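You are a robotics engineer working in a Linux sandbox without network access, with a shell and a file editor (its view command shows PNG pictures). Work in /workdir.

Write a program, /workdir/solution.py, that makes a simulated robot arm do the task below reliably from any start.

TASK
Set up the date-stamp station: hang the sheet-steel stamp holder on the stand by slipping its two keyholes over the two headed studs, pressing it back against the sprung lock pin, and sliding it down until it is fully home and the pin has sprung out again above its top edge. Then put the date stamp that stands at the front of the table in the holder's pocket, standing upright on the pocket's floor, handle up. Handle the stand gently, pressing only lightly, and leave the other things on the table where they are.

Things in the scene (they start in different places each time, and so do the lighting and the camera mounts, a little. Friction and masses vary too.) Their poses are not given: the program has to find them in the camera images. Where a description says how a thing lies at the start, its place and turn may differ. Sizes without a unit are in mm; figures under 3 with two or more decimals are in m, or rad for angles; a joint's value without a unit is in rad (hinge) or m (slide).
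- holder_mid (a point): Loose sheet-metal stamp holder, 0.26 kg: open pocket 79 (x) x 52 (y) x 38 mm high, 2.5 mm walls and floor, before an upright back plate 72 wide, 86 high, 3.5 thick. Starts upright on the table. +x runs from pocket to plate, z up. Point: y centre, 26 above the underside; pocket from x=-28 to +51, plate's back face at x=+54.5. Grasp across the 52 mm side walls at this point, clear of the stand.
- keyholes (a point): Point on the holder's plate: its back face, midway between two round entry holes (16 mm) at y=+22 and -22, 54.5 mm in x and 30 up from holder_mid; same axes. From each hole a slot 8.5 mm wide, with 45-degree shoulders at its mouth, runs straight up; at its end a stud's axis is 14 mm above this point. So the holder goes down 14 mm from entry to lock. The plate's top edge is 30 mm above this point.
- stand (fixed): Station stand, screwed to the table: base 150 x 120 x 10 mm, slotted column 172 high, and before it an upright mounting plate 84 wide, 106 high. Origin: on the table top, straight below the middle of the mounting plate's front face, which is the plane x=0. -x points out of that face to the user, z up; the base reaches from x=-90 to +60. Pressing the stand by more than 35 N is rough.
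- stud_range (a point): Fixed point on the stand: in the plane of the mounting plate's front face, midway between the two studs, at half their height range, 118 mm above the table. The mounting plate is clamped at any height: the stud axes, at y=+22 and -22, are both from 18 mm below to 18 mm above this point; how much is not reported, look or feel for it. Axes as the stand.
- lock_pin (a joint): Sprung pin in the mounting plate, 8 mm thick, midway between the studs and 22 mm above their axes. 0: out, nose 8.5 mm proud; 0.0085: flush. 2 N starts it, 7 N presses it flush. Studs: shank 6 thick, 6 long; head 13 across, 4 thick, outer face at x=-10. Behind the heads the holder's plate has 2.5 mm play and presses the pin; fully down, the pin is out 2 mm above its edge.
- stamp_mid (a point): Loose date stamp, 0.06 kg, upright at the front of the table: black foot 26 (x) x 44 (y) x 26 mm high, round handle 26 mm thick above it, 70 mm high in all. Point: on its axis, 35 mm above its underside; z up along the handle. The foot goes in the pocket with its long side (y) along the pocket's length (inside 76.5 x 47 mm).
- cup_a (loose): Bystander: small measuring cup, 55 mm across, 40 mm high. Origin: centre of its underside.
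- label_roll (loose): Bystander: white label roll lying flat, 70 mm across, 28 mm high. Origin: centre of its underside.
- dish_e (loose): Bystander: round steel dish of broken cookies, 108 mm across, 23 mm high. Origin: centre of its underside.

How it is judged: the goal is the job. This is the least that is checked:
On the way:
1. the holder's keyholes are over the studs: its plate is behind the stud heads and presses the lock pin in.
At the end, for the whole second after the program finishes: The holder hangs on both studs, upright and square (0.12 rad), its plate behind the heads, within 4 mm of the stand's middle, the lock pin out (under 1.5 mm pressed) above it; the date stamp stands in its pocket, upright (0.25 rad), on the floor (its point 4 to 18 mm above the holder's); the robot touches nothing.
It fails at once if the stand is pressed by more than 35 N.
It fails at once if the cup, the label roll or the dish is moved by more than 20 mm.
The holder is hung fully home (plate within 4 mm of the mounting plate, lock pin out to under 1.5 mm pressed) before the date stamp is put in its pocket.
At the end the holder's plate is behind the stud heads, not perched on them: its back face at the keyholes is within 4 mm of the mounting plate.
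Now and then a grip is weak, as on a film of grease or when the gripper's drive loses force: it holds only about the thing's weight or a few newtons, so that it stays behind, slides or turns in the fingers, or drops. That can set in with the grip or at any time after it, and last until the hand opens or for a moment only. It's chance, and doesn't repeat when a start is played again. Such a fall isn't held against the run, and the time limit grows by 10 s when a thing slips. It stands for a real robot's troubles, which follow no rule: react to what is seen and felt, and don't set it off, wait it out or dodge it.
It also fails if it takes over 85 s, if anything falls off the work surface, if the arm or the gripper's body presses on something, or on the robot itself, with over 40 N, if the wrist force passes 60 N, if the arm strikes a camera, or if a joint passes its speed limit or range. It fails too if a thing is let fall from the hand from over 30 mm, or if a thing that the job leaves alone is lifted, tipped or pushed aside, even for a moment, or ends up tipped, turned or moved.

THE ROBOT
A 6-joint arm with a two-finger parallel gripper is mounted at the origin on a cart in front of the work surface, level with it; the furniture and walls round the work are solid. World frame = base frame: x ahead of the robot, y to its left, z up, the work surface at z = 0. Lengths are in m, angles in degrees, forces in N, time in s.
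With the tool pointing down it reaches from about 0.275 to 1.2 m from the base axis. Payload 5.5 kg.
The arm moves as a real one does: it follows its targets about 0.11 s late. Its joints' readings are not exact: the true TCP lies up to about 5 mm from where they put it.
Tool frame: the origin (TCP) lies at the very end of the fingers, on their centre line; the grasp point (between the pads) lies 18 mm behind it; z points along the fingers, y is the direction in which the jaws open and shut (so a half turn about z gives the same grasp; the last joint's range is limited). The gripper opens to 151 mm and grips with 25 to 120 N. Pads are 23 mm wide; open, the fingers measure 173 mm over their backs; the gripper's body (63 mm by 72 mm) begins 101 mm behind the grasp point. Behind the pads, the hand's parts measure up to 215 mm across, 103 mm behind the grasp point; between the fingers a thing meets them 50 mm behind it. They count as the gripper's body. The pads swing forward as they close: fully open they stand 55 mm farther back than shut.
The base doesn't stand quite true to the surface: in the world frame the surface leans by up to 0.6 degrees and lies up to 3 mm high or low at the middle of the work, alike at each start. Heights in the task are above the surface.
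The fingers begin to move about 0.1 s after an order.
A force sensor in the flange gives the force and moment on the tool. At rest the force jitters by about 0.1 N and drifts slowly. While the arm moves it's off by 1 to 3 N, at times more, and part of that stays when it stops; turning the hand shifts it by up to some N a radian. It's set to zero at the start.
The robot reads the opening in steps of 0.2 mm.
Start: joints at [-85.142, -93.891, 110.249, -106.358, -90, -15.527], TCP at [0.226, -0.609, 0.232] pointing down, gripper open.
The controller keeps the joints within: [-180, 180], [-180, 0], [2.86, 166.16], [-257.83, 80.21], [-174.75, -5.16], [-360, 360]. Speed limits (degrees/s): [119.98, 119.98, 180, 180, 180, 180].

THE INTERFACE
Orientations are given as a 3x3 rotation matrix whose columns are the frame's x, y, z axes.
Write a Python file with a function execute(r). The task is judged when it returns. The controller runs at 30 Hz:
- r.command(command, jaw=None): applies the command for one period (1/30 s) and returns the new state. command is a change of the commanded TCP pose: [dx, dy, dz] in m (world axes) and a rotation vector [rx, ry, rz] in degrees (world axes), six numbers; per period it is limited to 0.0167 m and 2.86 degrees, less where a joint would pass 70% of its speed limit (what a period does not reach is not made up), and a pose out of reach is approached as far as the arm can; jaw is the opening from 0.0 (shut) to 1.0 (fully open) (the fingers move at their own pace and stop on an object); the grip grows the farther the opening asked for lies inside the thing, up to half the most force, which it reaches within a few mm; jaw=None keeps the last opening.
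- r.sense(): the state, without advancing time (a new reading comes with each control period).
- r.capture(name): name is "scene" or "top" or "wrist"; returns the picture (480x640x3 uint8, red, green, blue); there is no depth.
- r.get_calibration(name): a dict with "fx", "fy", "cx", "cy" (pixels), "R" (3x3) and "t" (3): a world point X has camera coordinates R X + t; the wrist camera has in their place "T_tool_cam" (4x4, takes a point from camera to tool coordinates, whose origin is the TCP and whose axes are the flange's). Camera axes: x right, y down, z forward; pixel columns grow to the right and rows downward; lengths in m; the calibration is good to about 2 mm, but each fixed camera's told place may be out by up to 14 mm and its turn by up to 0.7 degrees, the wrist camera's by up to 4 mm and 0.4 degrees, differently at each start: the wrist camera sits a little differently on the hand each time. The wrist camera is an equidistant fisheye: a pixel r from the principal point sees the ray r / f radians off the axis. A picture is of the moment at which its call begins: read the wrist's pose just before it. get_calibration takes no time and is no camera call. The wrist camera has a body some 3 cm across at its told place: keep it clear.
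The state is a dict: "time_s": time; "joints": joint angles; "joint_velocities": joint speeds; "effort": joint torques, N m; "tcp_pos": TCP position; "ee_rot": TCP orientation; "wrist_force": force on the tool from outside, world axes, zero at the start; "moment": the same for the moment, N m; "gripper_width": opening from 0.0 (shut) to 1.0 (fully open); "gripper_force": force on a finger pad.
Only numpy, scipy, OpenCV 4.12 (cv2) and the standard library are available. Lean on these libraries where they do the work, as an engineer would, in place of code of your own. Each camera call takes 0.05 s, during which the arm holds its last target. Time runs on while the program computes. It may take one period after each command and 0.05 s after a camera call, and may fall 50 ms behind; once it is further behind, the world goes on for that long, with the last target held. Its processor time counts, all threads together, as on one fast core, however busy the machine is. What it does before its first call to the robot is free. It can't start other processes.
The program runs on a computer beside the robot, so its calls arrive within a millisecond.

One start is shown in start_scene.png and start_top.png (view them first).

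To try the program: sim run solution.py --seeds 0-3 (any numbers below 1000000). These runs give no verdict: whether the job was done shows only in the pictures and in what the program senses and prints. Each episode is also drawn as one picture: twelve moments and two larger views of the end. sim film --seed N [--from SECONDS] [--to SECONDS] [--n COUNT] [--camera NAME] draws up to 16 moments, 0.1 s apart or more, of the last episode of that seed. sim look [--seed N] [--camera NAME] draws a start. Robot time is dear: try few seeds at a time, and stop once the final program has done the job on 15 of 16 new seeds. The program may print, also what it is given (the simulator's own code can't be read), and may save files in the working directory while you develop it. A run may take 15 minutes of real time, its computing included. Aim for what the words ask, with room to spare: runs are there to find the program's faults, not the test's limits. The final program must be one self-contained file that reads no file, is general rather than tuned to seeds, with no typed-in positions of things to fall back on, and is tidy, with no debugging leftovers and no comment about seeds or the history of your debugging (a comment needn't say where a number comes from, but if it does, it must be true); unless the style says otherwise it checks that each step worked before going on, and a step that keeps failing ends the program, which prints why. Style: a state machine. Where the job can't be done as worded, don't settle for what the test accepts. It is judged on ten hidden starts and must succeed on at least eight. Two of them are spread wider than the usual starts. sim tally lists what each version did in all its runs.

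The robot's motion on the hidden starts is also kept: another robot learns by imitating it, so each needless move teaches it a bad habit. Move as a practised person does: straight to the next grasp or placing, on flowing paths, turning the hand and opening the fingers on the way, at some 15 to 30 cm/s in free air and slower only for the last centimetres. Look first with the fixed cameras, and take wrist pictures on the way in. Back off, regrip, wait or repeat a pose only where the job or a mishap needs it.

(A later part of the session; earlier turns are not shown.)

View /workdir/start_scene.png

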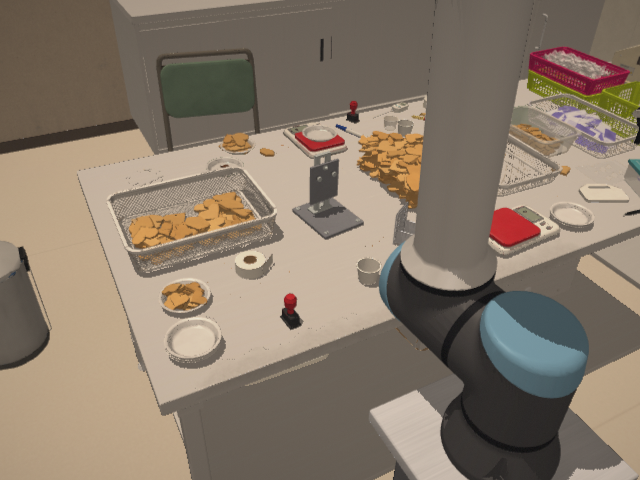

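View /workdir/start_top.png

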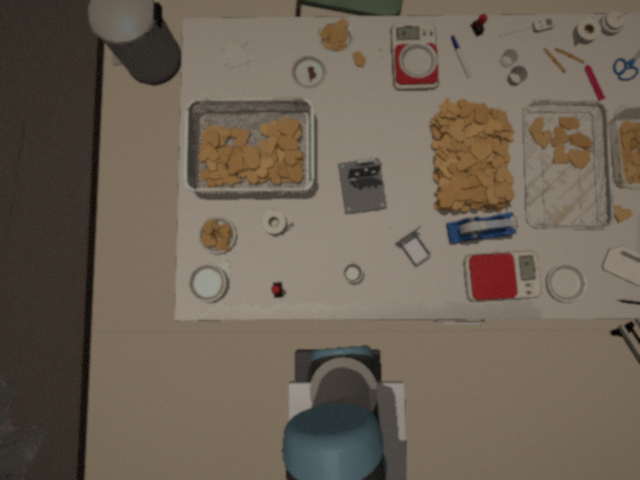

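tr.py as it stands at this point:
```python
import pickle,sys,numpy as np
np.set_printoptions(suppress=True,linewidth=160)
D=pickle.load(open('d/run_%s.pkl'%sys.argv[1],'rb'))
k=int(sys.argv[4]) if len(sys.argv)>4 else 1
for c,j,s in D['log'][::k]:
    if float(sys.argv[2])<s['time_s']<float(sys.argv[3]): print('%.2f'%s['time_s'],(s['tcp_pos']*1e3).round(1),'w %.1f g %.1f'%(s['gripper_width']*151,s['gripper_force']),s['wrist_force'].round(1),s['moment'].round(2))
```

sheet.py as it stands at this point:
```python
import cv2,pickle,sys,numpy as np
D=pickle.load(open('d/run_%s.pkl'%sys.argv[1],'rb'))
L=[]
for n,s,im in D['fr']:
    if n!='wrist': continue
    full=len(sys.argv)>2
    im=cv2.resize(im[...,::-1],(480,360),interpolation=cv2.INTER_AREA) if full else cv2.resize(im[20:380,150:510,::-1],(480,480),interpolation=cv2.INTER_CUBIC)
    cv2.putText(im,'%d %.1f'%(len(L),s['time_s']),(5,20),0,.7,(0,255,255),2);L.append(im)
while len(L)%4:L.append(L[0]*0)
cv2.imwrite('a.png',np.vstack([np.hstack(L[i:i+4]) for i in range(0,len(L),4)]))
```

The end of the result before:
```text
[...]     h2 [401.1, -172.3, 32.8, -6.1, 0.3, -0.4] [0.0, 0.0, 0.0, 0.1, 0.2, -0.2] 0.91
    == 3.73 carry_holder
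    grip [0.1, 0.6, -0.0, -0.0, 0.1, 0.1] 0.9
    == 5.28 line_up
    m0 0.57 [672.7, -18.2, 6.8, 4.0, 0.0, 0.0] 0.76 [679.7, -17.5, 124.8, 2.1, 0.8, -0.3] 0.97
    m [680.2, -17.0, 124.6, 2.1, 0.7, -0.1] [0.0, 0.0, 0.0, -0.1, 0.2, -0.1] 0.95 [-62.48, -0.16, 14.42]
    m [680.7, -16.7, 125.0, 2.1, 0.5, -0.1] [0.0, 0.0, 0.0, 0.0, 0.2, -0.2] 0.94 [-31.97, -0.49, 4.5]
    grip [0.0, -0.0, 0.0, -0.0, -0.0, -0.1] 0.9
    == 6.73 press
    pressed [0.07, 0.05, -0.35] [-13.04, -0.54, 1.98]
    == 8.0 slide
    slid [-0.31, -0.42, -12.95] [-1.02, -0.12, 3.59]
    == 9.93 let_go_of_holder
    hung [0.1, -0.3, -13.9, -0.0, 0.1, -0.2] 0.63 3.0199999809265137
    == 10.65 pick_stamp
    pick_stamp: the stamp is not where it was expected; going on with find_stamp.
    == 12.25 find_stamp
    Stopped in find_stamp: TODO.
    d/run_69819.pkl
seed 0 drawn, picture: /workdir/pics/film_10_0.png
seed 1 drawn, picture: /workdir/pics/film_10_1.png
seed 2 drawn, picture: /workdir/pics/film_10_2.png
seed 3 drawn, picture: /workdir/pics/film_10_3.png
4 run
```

```bash
cd /workdir; python3 tr.py 84352 8.3 9.3;echo; python3 tr.py 84352 11.0 11.9; echo; python3 tr.py 85169 6.5 10; python3 sheet.py 85169 f; cp a.png b.png; python3 sheet.py 84352; python3 -c "
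import cv2;cv2.imwrite('a.png',cv2.imread('a.png')[:1920])"
```

View /workdir/a.png

View /workdir/b.png

```text
8.36 [587.3  22.5  71.7] w 50.5 g 63.5 [-6.3 -4.  -6.2] [ 0.2   1.46 -0.03]
8.39 [588.7  22.1  71.1] w 50.5 g 63.5 [-8.  -2.4 -5.2] [0.33 1.75 0.  ]
8.43 [590.1  21.7  70.4] w 50.5 g 63.5 [-8.  -2.4 -5.4] [ 0.35  1.77 -0.  ]
8.46 [591.8  21.2  69.6] w 50.5 g 63.5 [-7.8 -2.3 -5.6] [0.31 1.72 0.  ]
8.49 [593.4  20.7  68.9] w 50.5 g 63.5 [-7.4 -2.3 -5.5] [ 0.31  1.67 -0.01]
8.53 [595.   20.2  68.3] w 50.5 g 63.5 [-7.5 -2.1 -6.2] [ 0.28  1.64 -0.01]
8.56 [596.5  19.7  67.7] w 50.5 g 63.5 [-7.3 -2.7 -5.8] [0.29 1.63 0.01]
8.59 [597.8  19.3  67.2] w 50.5 g 63.5 [-7.2 -2.6 -6.4] [0.27 1.66 0.  ]
8.62 [598.8  18.9  66.8] w 50.5 g 63.5 [-7.2 -3.3 -6.4] [0.27 1.63 0.01]
8.66 [599.7  18.6  66.5] w 50.5 g 63.5 [-7.3 -3.2 -6.3] [ 0.26  1.62 -0.  ]
8.69 [600.5  18.4  66.4] w 50.5 g 63.5 [-7.3 -2.6 -5.8] [0.27 1.61 0.01]
8.72 [601.   18.2  66.2] w 50.5 g 63.5 [-6.8 -2.5 -5.6] [ 0.26  1.6  -0.  ]
8.76 [601.3  18.1  66.1] w 50.5 g 63.5 [-6.8 -2.3 -5.8] [ 0.27  1.63 -0.01]
8.79 [601.5  18.   66.1] w 50.5 g 63.5 [-7.3 -2.4 -5.8] [ 0.29  1.69 -0.01]
8.82 [601.8  17.9  66. ] w 50.5 g 63.5 [-7.7 -2.2 -6.2] [0.31 1.71 0.01]
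8.86 [602.2  17.8  66. ] w 50.5 g 63.5 [-7.8 -2.4 -6.1] [0.3  1.69 0.  ]
8.89 [602.6  17.7  66.1] w 50.5 g 63.5 [-7.8 -2.5 -5.7] [0.3  1.68 0.  ]
8.93 [603.1  17.6  66.1] w 50.5 g 62.4 [-7.6 -2.9 -4.3] [0.24 1.41 0.03]
8.96 [603.5  17.5  66.2] w 50.2 g 64.3 [-13.4  -1.6  -8.8] [0.84 4.08 0.08]
8.99 [603.7  17.5  66. ] w 50.2 g 64.5 [-13.4  -1.6  -4.6] [0.64 3.42 0.1 ]
9.03 [603.8  17.5  65.8] w 50.2 g 64.6 [-13.1  -1.4  -4.1] [0.72 3.26 0.18]
9.06 [603.6  17.5  65.8] w 50.2 g 64.6 [-11.1  -1.7  -5.1] [0.56 2.58 0.09]
9.09 [603.4  17.6  65.9] w 50.2 g 64.4 [-9.2 -2.2 -5.5] [0.45 2.05 0.08]
9.12 [603.2  17.6  66. ] w 50.2 g 64.4 [-7.5 -2.6 -5.6] [ 0.27  1.66 -0.01]
9.16 [602.9  17.7  66.2] w 50.2 g 64.3 [-6.7 -2.6 -5.7] [0.25 1.54 0.  ]
9.19 [602.2  17.8  66.3] w 50.2 g 64.3 [-6.5 -3.3 -5.8] [ 0.25  1.51 -0.  ]
9.22 [601.1  18.1  66.6] w 50.2 g 64.3 [-6.6 -3.  -6.2] [0.24 1.46 0.01]
9.26 [599.4  18.5  67. ] w 50.2 g 64.3 [-6.  -2.9 -5.7] [ 0.23  1.44 -0.  ]
9.29 [597.1  19.1  67.4] w 50.2 g 64.3 [-5.4 -3.  -6.6] [ 0.23  1.44 -0.01]

11.01 [588.3  21.5  70.5] w 50.2 g 64.3 [-8.  -2.5 -5.7] [0.3  1.73 0.01]
11.04 [590.   21.1  69.8] w 50.2 g 64.4 [-7.5 -2.8 -5.4] [ 0.28  1.69 -0.01]
11.07 [591.8  20.6  69.1] w 50.2 g 64.4 [-7.7 -2.4 -6.4] [0.26 1.65 0.  ]
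11.11 [593.5  20.2  68.4] w 50.2 g 64.4 [-7.5 -3.1 -6.3] [ 0.27  1.65 -0.  ]
11.14 [595.1  19.8  67.9] w 50.2 g 64.4 [-8.1 -2.6 -5.7] [0.28 1.63 0.  ]
11.18 [596.6  19.4  67.6] w 50.2 g 64.4 [-8.  -2.4 -6.3] [ 0.26  1.63 -0.  ]
11.21 [597.9  19.   67.4] w 50.2 g 64.4 [-7.5 -2.  -6.4] [ 0.26  1.62 -0.01]
11.24 [599.1  18.7  67.4] w 50.2 g 64.4 [-7.4 -2.4 -6.1] [ 0.26  1.6  -0.01]
11.28 [600.   18.4  67.5] w 50.2 g 64.4 [-7.8 -2.6 -5.8] [ 0.26  1.58 -0.  ]
11.31 [600.7  18.3  67.6] w 50.2 g 64.4 [-7.4 -2.8 -5.8] [0.25 1.58 0.01]
11.34 [601.2  18.1  67.7] w 50.2 g 64.3 [-7.5 -2.3 -6. ] [ 0.27  1.62 -0.01]
11.38 [601.5  18.1  67.7] w 50.2 g 64.3 [-7.9 -2.7 -5.9] [0.3  1.68 0.  ]
11.41 [601.8  18.   67.8] w 50.2 g 64.3 [-7.7 -2.7 -6.2] [0.3  1.72 0.01]
11.44 [602.2  17.9  67.8] w 50.2 g 64.3 [-7.8 -2.6 -6.3] [0.3  1.69 0.  ]
11.47 [602.6  17.8  67.9] w 50.2 g 64.3 [-7.6 -2.4 -6.6] [0.29 1.69 0.  ]
11.51 [603.1  17.7  67.9] w 50.2 g 64.3 [-7.6 -2.4 -6.3] [0.3  1.67 0.  ]
11.54 [603.6  17.5  68. ] w 50.2 g 64.3 [-9.6 -2.1 -5.8] [0.44 2.42 0.05]
11.57 [603.8  17.5  67.8] w 50.2 g 64.6 [-13.4  -1.4  -4.9] [0.59 3.45 0.06]
11.61 [604.1  17.4  67.6] w 50.2 g 64.8 [-16.7  -1.   -3.7] [0.72 4.27 0.09]
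11.64 [604.1  17.4  67.5] w 50.2 g 64.9 [-16.   -0.5  -3.2] [0.94 4.06 0.22]
11.68 [603.9  17.5  67.5] w 50.2 g 64.6 [-13.3  -1.2  -4.4] [0.76 3.26 0.17]
11.71 [603.7  17.6  67.6] w 50.2 g 64.5 [-11.1  -1.3  -5.1] [0.67 2.75 0.13]
11.74 [603.5  17.6  67.7] w 50.2 g 64.4 [-8.7 -2.  -6. ] [0.53 2.18 0.1 ]
11.78 [603.2  17.6  67.9] w 50.2 g 64.3 [-6.7 -2.7 -5.7] [ 0.25  1.54 -0.01]
11.81 [602.6  17.7  68.1] w 50.2 g 64.3 [-6.5 -2.8 -5.8] [0.23 1.48 0.  ]
11.84 [601.6  18.   68.4] w 50.2 g 64.3 [-6.4 -3.3 -5.9] [0.22 1.44 0.  ]
11.88 [599.9  18.4  68.8] w 50.2 g 64.3 [-6.3 -3.3 -6.2] [ 0.23  1.42 -0.01]

6.51 [593.6 -30.8  79.1] w 50.5 g 63.0 [ 0.4  7.2 -1.2] [-0.28  1.24  0.13]
6.54 [595.6 -30.4  78.7] w 50.5 g 63.0 [ 0.1  8.  -1.3] [-0.27  1.22  0.14]
6.58 [597.4 -30.   78.3] w 50.5 g 63.0 [-0.3  7.9 -1. ] [-0.27  1.21  0.12]
6.61 [599.2 -29.6  78. ] w 50.5 g 63.0 [ 0.1  7.6 -1.7] [-0.27  1.2   0.12]
6.64 [600.7 -29.3  77.7] w 50.5 g 63.0 [ 0.2  7.5 -1.2] [-0.27  1.19  0.13]
6.67 [602.  -29.   77.5] w 50.5 g 63.0 [ 0.   7.3 -1.2] [-0.27  1.17  0.13]
6.71 [603.1 -28.7  77.4] w 50.5 g 63.0 [-0.4  7.  -0.7] [-0.25  1.18  0.13]
6.74 [603.9 -28.6  77.3] w 50.5 g 63.0 [ 0.3  7.1 -1.1] [-0.29  1.18  0.12]
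6.78 [604.3 -28.5  77.2] w 50.5 g 63.0 [ 0.   7.5 -1.3] [-0.28  1.22  0.12]
6.81 [604.7 -28.4  77.2] w 50.5 g 63.0 [-0.1  7.7 -1.5] [-0.29  1.28  0.13]
6.84 [605.  -28.3  77.1] w 50.5 g 63.0 [-0.4  7.8 -1.7] [-0.31  1.29  0.14]
6.88 [605.4 -28.3  77.1] w 50.5 g 63.0 [-0.   7.7 -1.3] [-0.29  1.28  0.13]
6.91 [605.9 -28.2  77.1] w 50.5 g 63.0 [-0.4  7.4 -1.4] [-0.29  1.29  0.13]
6.94 [606.4 -28.1  77.2] w 50.5 g 63.0 [ 0.   7.8 -1.2] [-0.3   1.28  0.12]
6.97 [606.9 -28.   77.2] w 50.5 g 63.0 [-0.3  7.7 -1. ] [-0.29  1.26  0.12]
7.01 [607.3 -27.9  77.3] w 50.5 g 63.0 [-0.1  7.3 -1.2] [-0.29  1.27  0.13]
7.04 [607.8 -27.8  77.3] w 50.5 g 63.0 [ 0.1  7.5 -1.4] [-0.29  1.28  0.13]
7.08 [608.3 -27.7  77.3] w 50.5 g 63.0 [-0.1  7.4 -0.9] [-0.29  1.27  0.13]
7.11 [608.8 -27.6  77.3] w 50.5 g 63.0 [-0.3  7.8 -1.1] [-0.29  1.28  0.13]
7.14 [609.3 -27.5  77.3] w 50.5 g 63.0 [-1.8  7.1 -1.1] [-0.41  1.79  0.13]
7.17 [609.7 -27.4  77.3] w 50.5 g 62.9 [-2.7  7.  -1.1] [-0.45  1.92  0.12]
7.21 [610.1 -27.3  77.2] w 50.5 g 63.0 [-3.   6.6 -0.9] [-0.47  1.95  0.12]
7.24 [610.6 -27.2  77.2] w 50.5 g 63.0 [-3.   6.6 -1.1] [-0.47  2.05  0.11]
7.28 [611.1 -27.1  77.2] w 50.5 g 63.0 [-3.1  6.3 -1. ] [-0.48  2.11  0.12]
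7.31 [611.5 -27.   77.2] w 50.5 g 63.0 [-3.7  6.5 -0.5] [-0.5   2.19  0.11]
7.34 [612.  -26.9  77.2] w 50.5 g 63.0 [-4.   6.7 -0.7] [-0.54  2.26  0.11]
7.38 [612.5 -26.8  77.2] w 50.5 g 63.0 [-4.2  6.4 -0.6] [-0.56  2.36  0.12]
7.41 [612.9 -26.7  77.2] w 50.5 g 63.0 [-4.4  6.1 -0.6] [-0.56  2.44  0.12]
7.44 [613.4 -26.6  77.2] w 50.5 g 63.0 [-4.9  6.5 -0.6] [-0.59  2.54  0.13]
7.47 [613.8 -26.5  77.2] w 50.5 g 63.0 [-4.9  6.4 -0.6] [-0.61  2.6   0.12]
7.51 [614.3 -26.4  77.2] w 50.5 g 63.0 [-5.3  6.1 -0.6] [-0.62  2.69  0.12]
7.54 [614.8 -26.3  77.2] w 50.5 g 63.0 [-5.6  6.2 -0.8] [-0.66  2.75  0.11]
7.58 [615.2 -26.2  77.2] w 50.5 g 63.0 [-5.5  6.2 -0.8] [-0.66  2.82  0.12]
7.61 [615.6 -26.1  77.2] w 50.5 g 63.0 [-5.7  6.3 -1.1] [-0.67  2.89  0.11]
7.64 [615.9 -26.   77.2] w 50.5 g 63.1 [-5.7  6.  -1. ] [-0.69  2.94  0.12]
7.67 [616.2 -25.9  77.2] w 50.5 g 63.1 [-5.7  5.8 -1.1] [-0.69  3.    0.11]
7.71 [616.4 -25.9  77.2] w 50.5 g 63.1 [-5.8  6.1 -1. ] [-0.73  3.05  0.12]
7.74 [616.6 -25.8  77.2] w 50.5 g 63.1 [-6.   5.8 -0.7] [-0.73  3.09  0.1 ]
7.78 [616.8 -25.8  77.2] w 50.5 g 63.1 [-6.   5.9 -0.9] [-0.75  3.14  0.1 ]
7.81 [617.  -25.7  77.2] w 50.5 g 63.1 [-6.2  6.1 -1. ] [-0.75  3.18  0.12]
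7.84 [617.2 -25.7  77.2] w 50.5 g 63.1 [-6.5  6.2 -1.1] [-0.77  3.22  0.11]
7.88 [617.3 -25.7  77.2] w 50.5 g 63.1 [-6.3  5.9 -1.4] [-0.77  3.27  0.1 ]
7.91 [617.5 -25.6  77.2] w 50.5 g 63.1 [-6.5  5.7 -1.3] [-0.78  3.32  0.13]
7.94 [617.7 -25.6  77.2] w 50.5 g 63.2 [-8.7  5.6  0.1] [-0.8   4.02  0.11]
7.97 [617.8 -25.6  77.1] w 50.5 g 63.5 [-11.1   4.9   0.7] [-1.04  4.81  0.03]
8.01 [617.8 -25.6  77. ] w 50.5 g 63.6 [-13.    4.6   1.2] [-1.23  5.38 -0.01]
8.04 [617.8 -25.5  77. ] w 50.5 g 63.6 [-10.8   4.5  -0.4] [-1.17  4.79 -0.02]
8.07 [617.7 -25.6  76.9] w 50.5 g 63.2 [-7.9  5.  -1.8] [-1.07  3.92 -0.02]
8.11 [617.7 -25.6  76.9] w 50.5 g 63.2 [-7.4  5.1 -1.3] [-1.    3.68  0.03]
8.14 [617.7 -25.6  76.8] w 50.5 g 63.2 [-7.9  5.4  0.1] [-0.93  3.72  0.04]
8.18 [617.7 -25.6  76.6] w 50.5 g 63.3 [-8.2  5.7  0.8] [-0.84  3.68  0.08]
8.21 [617.7 -25.7  76.5] w 50.5 g 63.3 [-7.6  6.   0.1] [-0.79  3.44  0.11]
8.24 [617.6 -25.7  76.3] w 50.5 g 63.3 [-7.5  6.   0.3] [-0.74  3.34  0.12]
8.28 [617.6 -25.7  76. ] w 50.5 g 63.3 [-7.2  5.9  0.3] [-0.72  3.18  0.12]
8.31 [617.6 -25.7  75.8] w 50.5 g 63.3 [-6.8  6.1  0.5] [-0.69  3.06  0.13]
8.34 [617.6 -25.7  75.5] w 50.5 g 63.3 [-6.2  5.7  0.3] [-0.68  3.01  0.13]
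8.38 [617.6 -25.7  75.2] w 50.5 g 63.3 [-6.7  5.9  0.7] [-0.69  3.01  0.12]
8.41 [617.5 -25.7  74.9] w 50.5 g 63.3 [-6.3  6.1  0.4] [-0.68  3.    0.13]
8.44 [617.5 -25.7  74.5] w 50.5 g 63.3 [-6.6  6.1  0.1] [-0.68  2.98  0.13]
8.47 [617.4 -25.7  74.2] w 50.5 g 63.3 [-6.3  6.1  0. ] [-0.68  2.99  0.12]
8.51 [617.4 -25.7  73.8] w 50.5 g 63.3 [-6.4  5.9  0.4] [-0.69  3.    0.14]
8.54 [617.3 -25.7  73.4] w 50.5 g 63.3 [-6.5  6.2  0.1] [-0.68  2.97  0.12]
8.57 [617.3 -25.7  73.1] w 50.5 g 63.3 [-6.2  6.   0.1] [-0.67  2.97  0.11]
8.61 [617.3 -25.7  72.7] w 50.5 g 63.3 [-6.3  6.4  0.2] [-0.68  2.94  0.13]
8.64 [617.3 -25.7  72.3] w 50.5 g 63.3 [-6.5  6.1  0. ] [-0.7   3.    0.13]
8.68 [617.2 -25.7  71.9] w 50.5 g 63.3 [-6.3  5.9 -0.6] [-0.72  3.03  0.11]
8.71 [617.1 -25.7  71.5] w 50.5 g 63.3 [-6.1  5.8 -1.2] [-0.75  3.12  0.1 ]
8.74 [617.1 -25.7  71.1] w 50.5 g 63.2 [-5.8  5.9 -2.4] [-0.79  3.25  0.11]
8.78 [617.  -25.7  70.7] w 50.5 g 63.1 [-5.9  6.1 -1.8] [-0.77  3.16  0.1 ]
8.81 [617.  -25.7  70.3] w 50.5 g 63.2 [-5.7  6.3 -2. ] [-0.76  3.21  0.13]
8.84 [616.9 -25.6  69.9] w 50.5 g 63.1 [-5.6  5.9 -2.7] [-0.8   3.33  0.12]
8.88 [616.9 -25.6  69.5] w 50.5 g 63.0 [-5.4  6.1 -4. ] [-0.82  3.4   0.12]
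8.91 [616.8 -25.6  69. ] w 50.5 g 62.9 [-5.4  5.7 -5.3] [-0.93  3.42  0.06]
8.94 [616.7 -25.5  68.5] w 50.5 g 63.2 [-4.4  6.3 -7.1] [-0.84  3.47  0.1 ]
8.97 [616.6 -25.5  68.1] w 50.5 g 63.2 [-4.4  6.6 -6.1] [-0.74  3.24  0.12]
9.01 [616.8 -25.5  67.9] w 50.5 g 63.5 [ 0.4  7.8 -4.4] [-0.37  1.79  0.14]
9.04 [617.1 -25.5  67.7] w 50.5 g 63.4 [-0.3  7.3 -4.2] [-0.4   1.87  0.14]
9.07 [617.2 -25.5  67.5] w 50.5 g 63.4 [-0.4  7.4 -2.6] [-0.3   1.64  0.15]
9.11 [617.4 -25.5  67.3] w 50.5 g 63.5 [-1.   7.1 -1.5] [-0.32  1.67  0.12]
9.14 [617.5 -25.6  67.1] w 50.5 g 63.6 [-1.5  7.2 -0.5] [-0.37  1.71  0.09]
9.18 [617.5 -25.6  66.9] w 50.5 g 63.7 [-1.6  6.8 -0.6] [-0.42  1.8   0.04]
9.21 [617.5 -25.7  66.7] w 50.5 g 63.7 [-1.7  6.9 -0.4] [-0.41  1.75  0.07]
9.24 [617.5 -25.7  66.4] w 50.5 g 63.7 [-1.4  7.2 -0.7] [-0.41  1.69  0.08]
9.28 [617.5 -25.7  66.2] w 50.5 g 63.7 [-1.4  7.4 -0.9] [-0.38  1.63  0.07]
9.31 [617.4 -25.7  66.1] w 50.5 g 63.7 [-1.   7.5 -0.9] [-0.37  1.58  0.09]
9.34 [617.4 -25.7  65.9] w 50.5 g 63.7 [-1.   7.3 -0.9] [-0.36  1.51  0.11]
9.38 [617.4 -25.7  65.8] w 50.5 g 63.8 [-0.8  7.  -0.8] [-0.33  1.45  0.1 ]
9.41 [617.4 -25.7  65.7] w 50.5 g 63.8 [-0.5  7.7 -0.9] [-0.34  1.4   0.13]
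9.44 [617.4 -25.7  65.6] w 50.5 g 63.8 [-0.5  7.5 -0.9] [-0.31  1.35  0.1 ]
9.47 [617.3 -25.7  65.5] w 50.5 g 63.8 [-0.1  7.5 -0.9] [-0.3   1.29  0.14]
9.51 [617.3 -25.7  65.4] w 50.5 g 63.8 [ 0.   7.5 -1. ] [-0.29  1.26  0.13]
9.54 [617.3 -25.7  65.3] w 50.5 g 63.8 [ 0.1  7.7 -1. ] [-0.28  1.25  0.14]
9.57 [617.3 -25.7  65.2] w 50.5 g 63.7 [ 0.2  7.8 -0.1] [-0.26  1.12  0.13]
9.61 [617.3 -25.7  65.1] w 50.5 g 63.7 [0.1 7.9 0.3] [-0.22  1.05  0.17]
9.64 [617.3 -25.7  65. ] w 50.5 g 63.8 [0.1 7.8 0.6] [-0.17  1.    0.18]
9.68 [617.4 -25.7  65. ] w 50.5 g 63.8 [0.2 8.1 1.1] [-0.13  0.95  0.19]
9.71 [617.4 -25.7  64.9] w 50.5 g 63.9 [0.1 8.2 1.7] [-0.09  0.87  0.21]
9.74 [617.4 -25.7  64.8] w 50.5 g 63.9 [0.1 8.1 2.6] [-0.07  0.79  0.22]
9.78 [617.4 -25.7  64.8] w 50.5 g 64.0 [-0.5  8.3  3.2] [-0.02  0.76  0.23]
9.81 [617.5 -25.7  64.8] w 50.5 g 64.2 [-0.9  8.1  3.2] [-0.03  0.9   0.23]
9.84 [617.5 -25.7  64.8] w 50.5 g 64.2 [-0.5  8.   2.4] [-0.1   0.86  0.2 ]
9.88 [617.5 -25.7  64.9] w 50.5 g 64.2 [-0.4  7.9  2. ] [-0.15  0.91  0.18]
9.91 [617.4 -25.7  64.8] w 54.2 g 0.0 [-0.5  7.6  1.5] [-0.18  0.97  0.12]
9.94 [617.4 -25.8  64.9] w 59.5 g 0.0 [-0.3  7.6  1.8] [-0.19  0.9   0.13]
9.97 [617.5 -25.8  64.9] w 64.8 g 0.0 [-0.2  7.7  1.8] [-0.19  0.89  0.11]
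```

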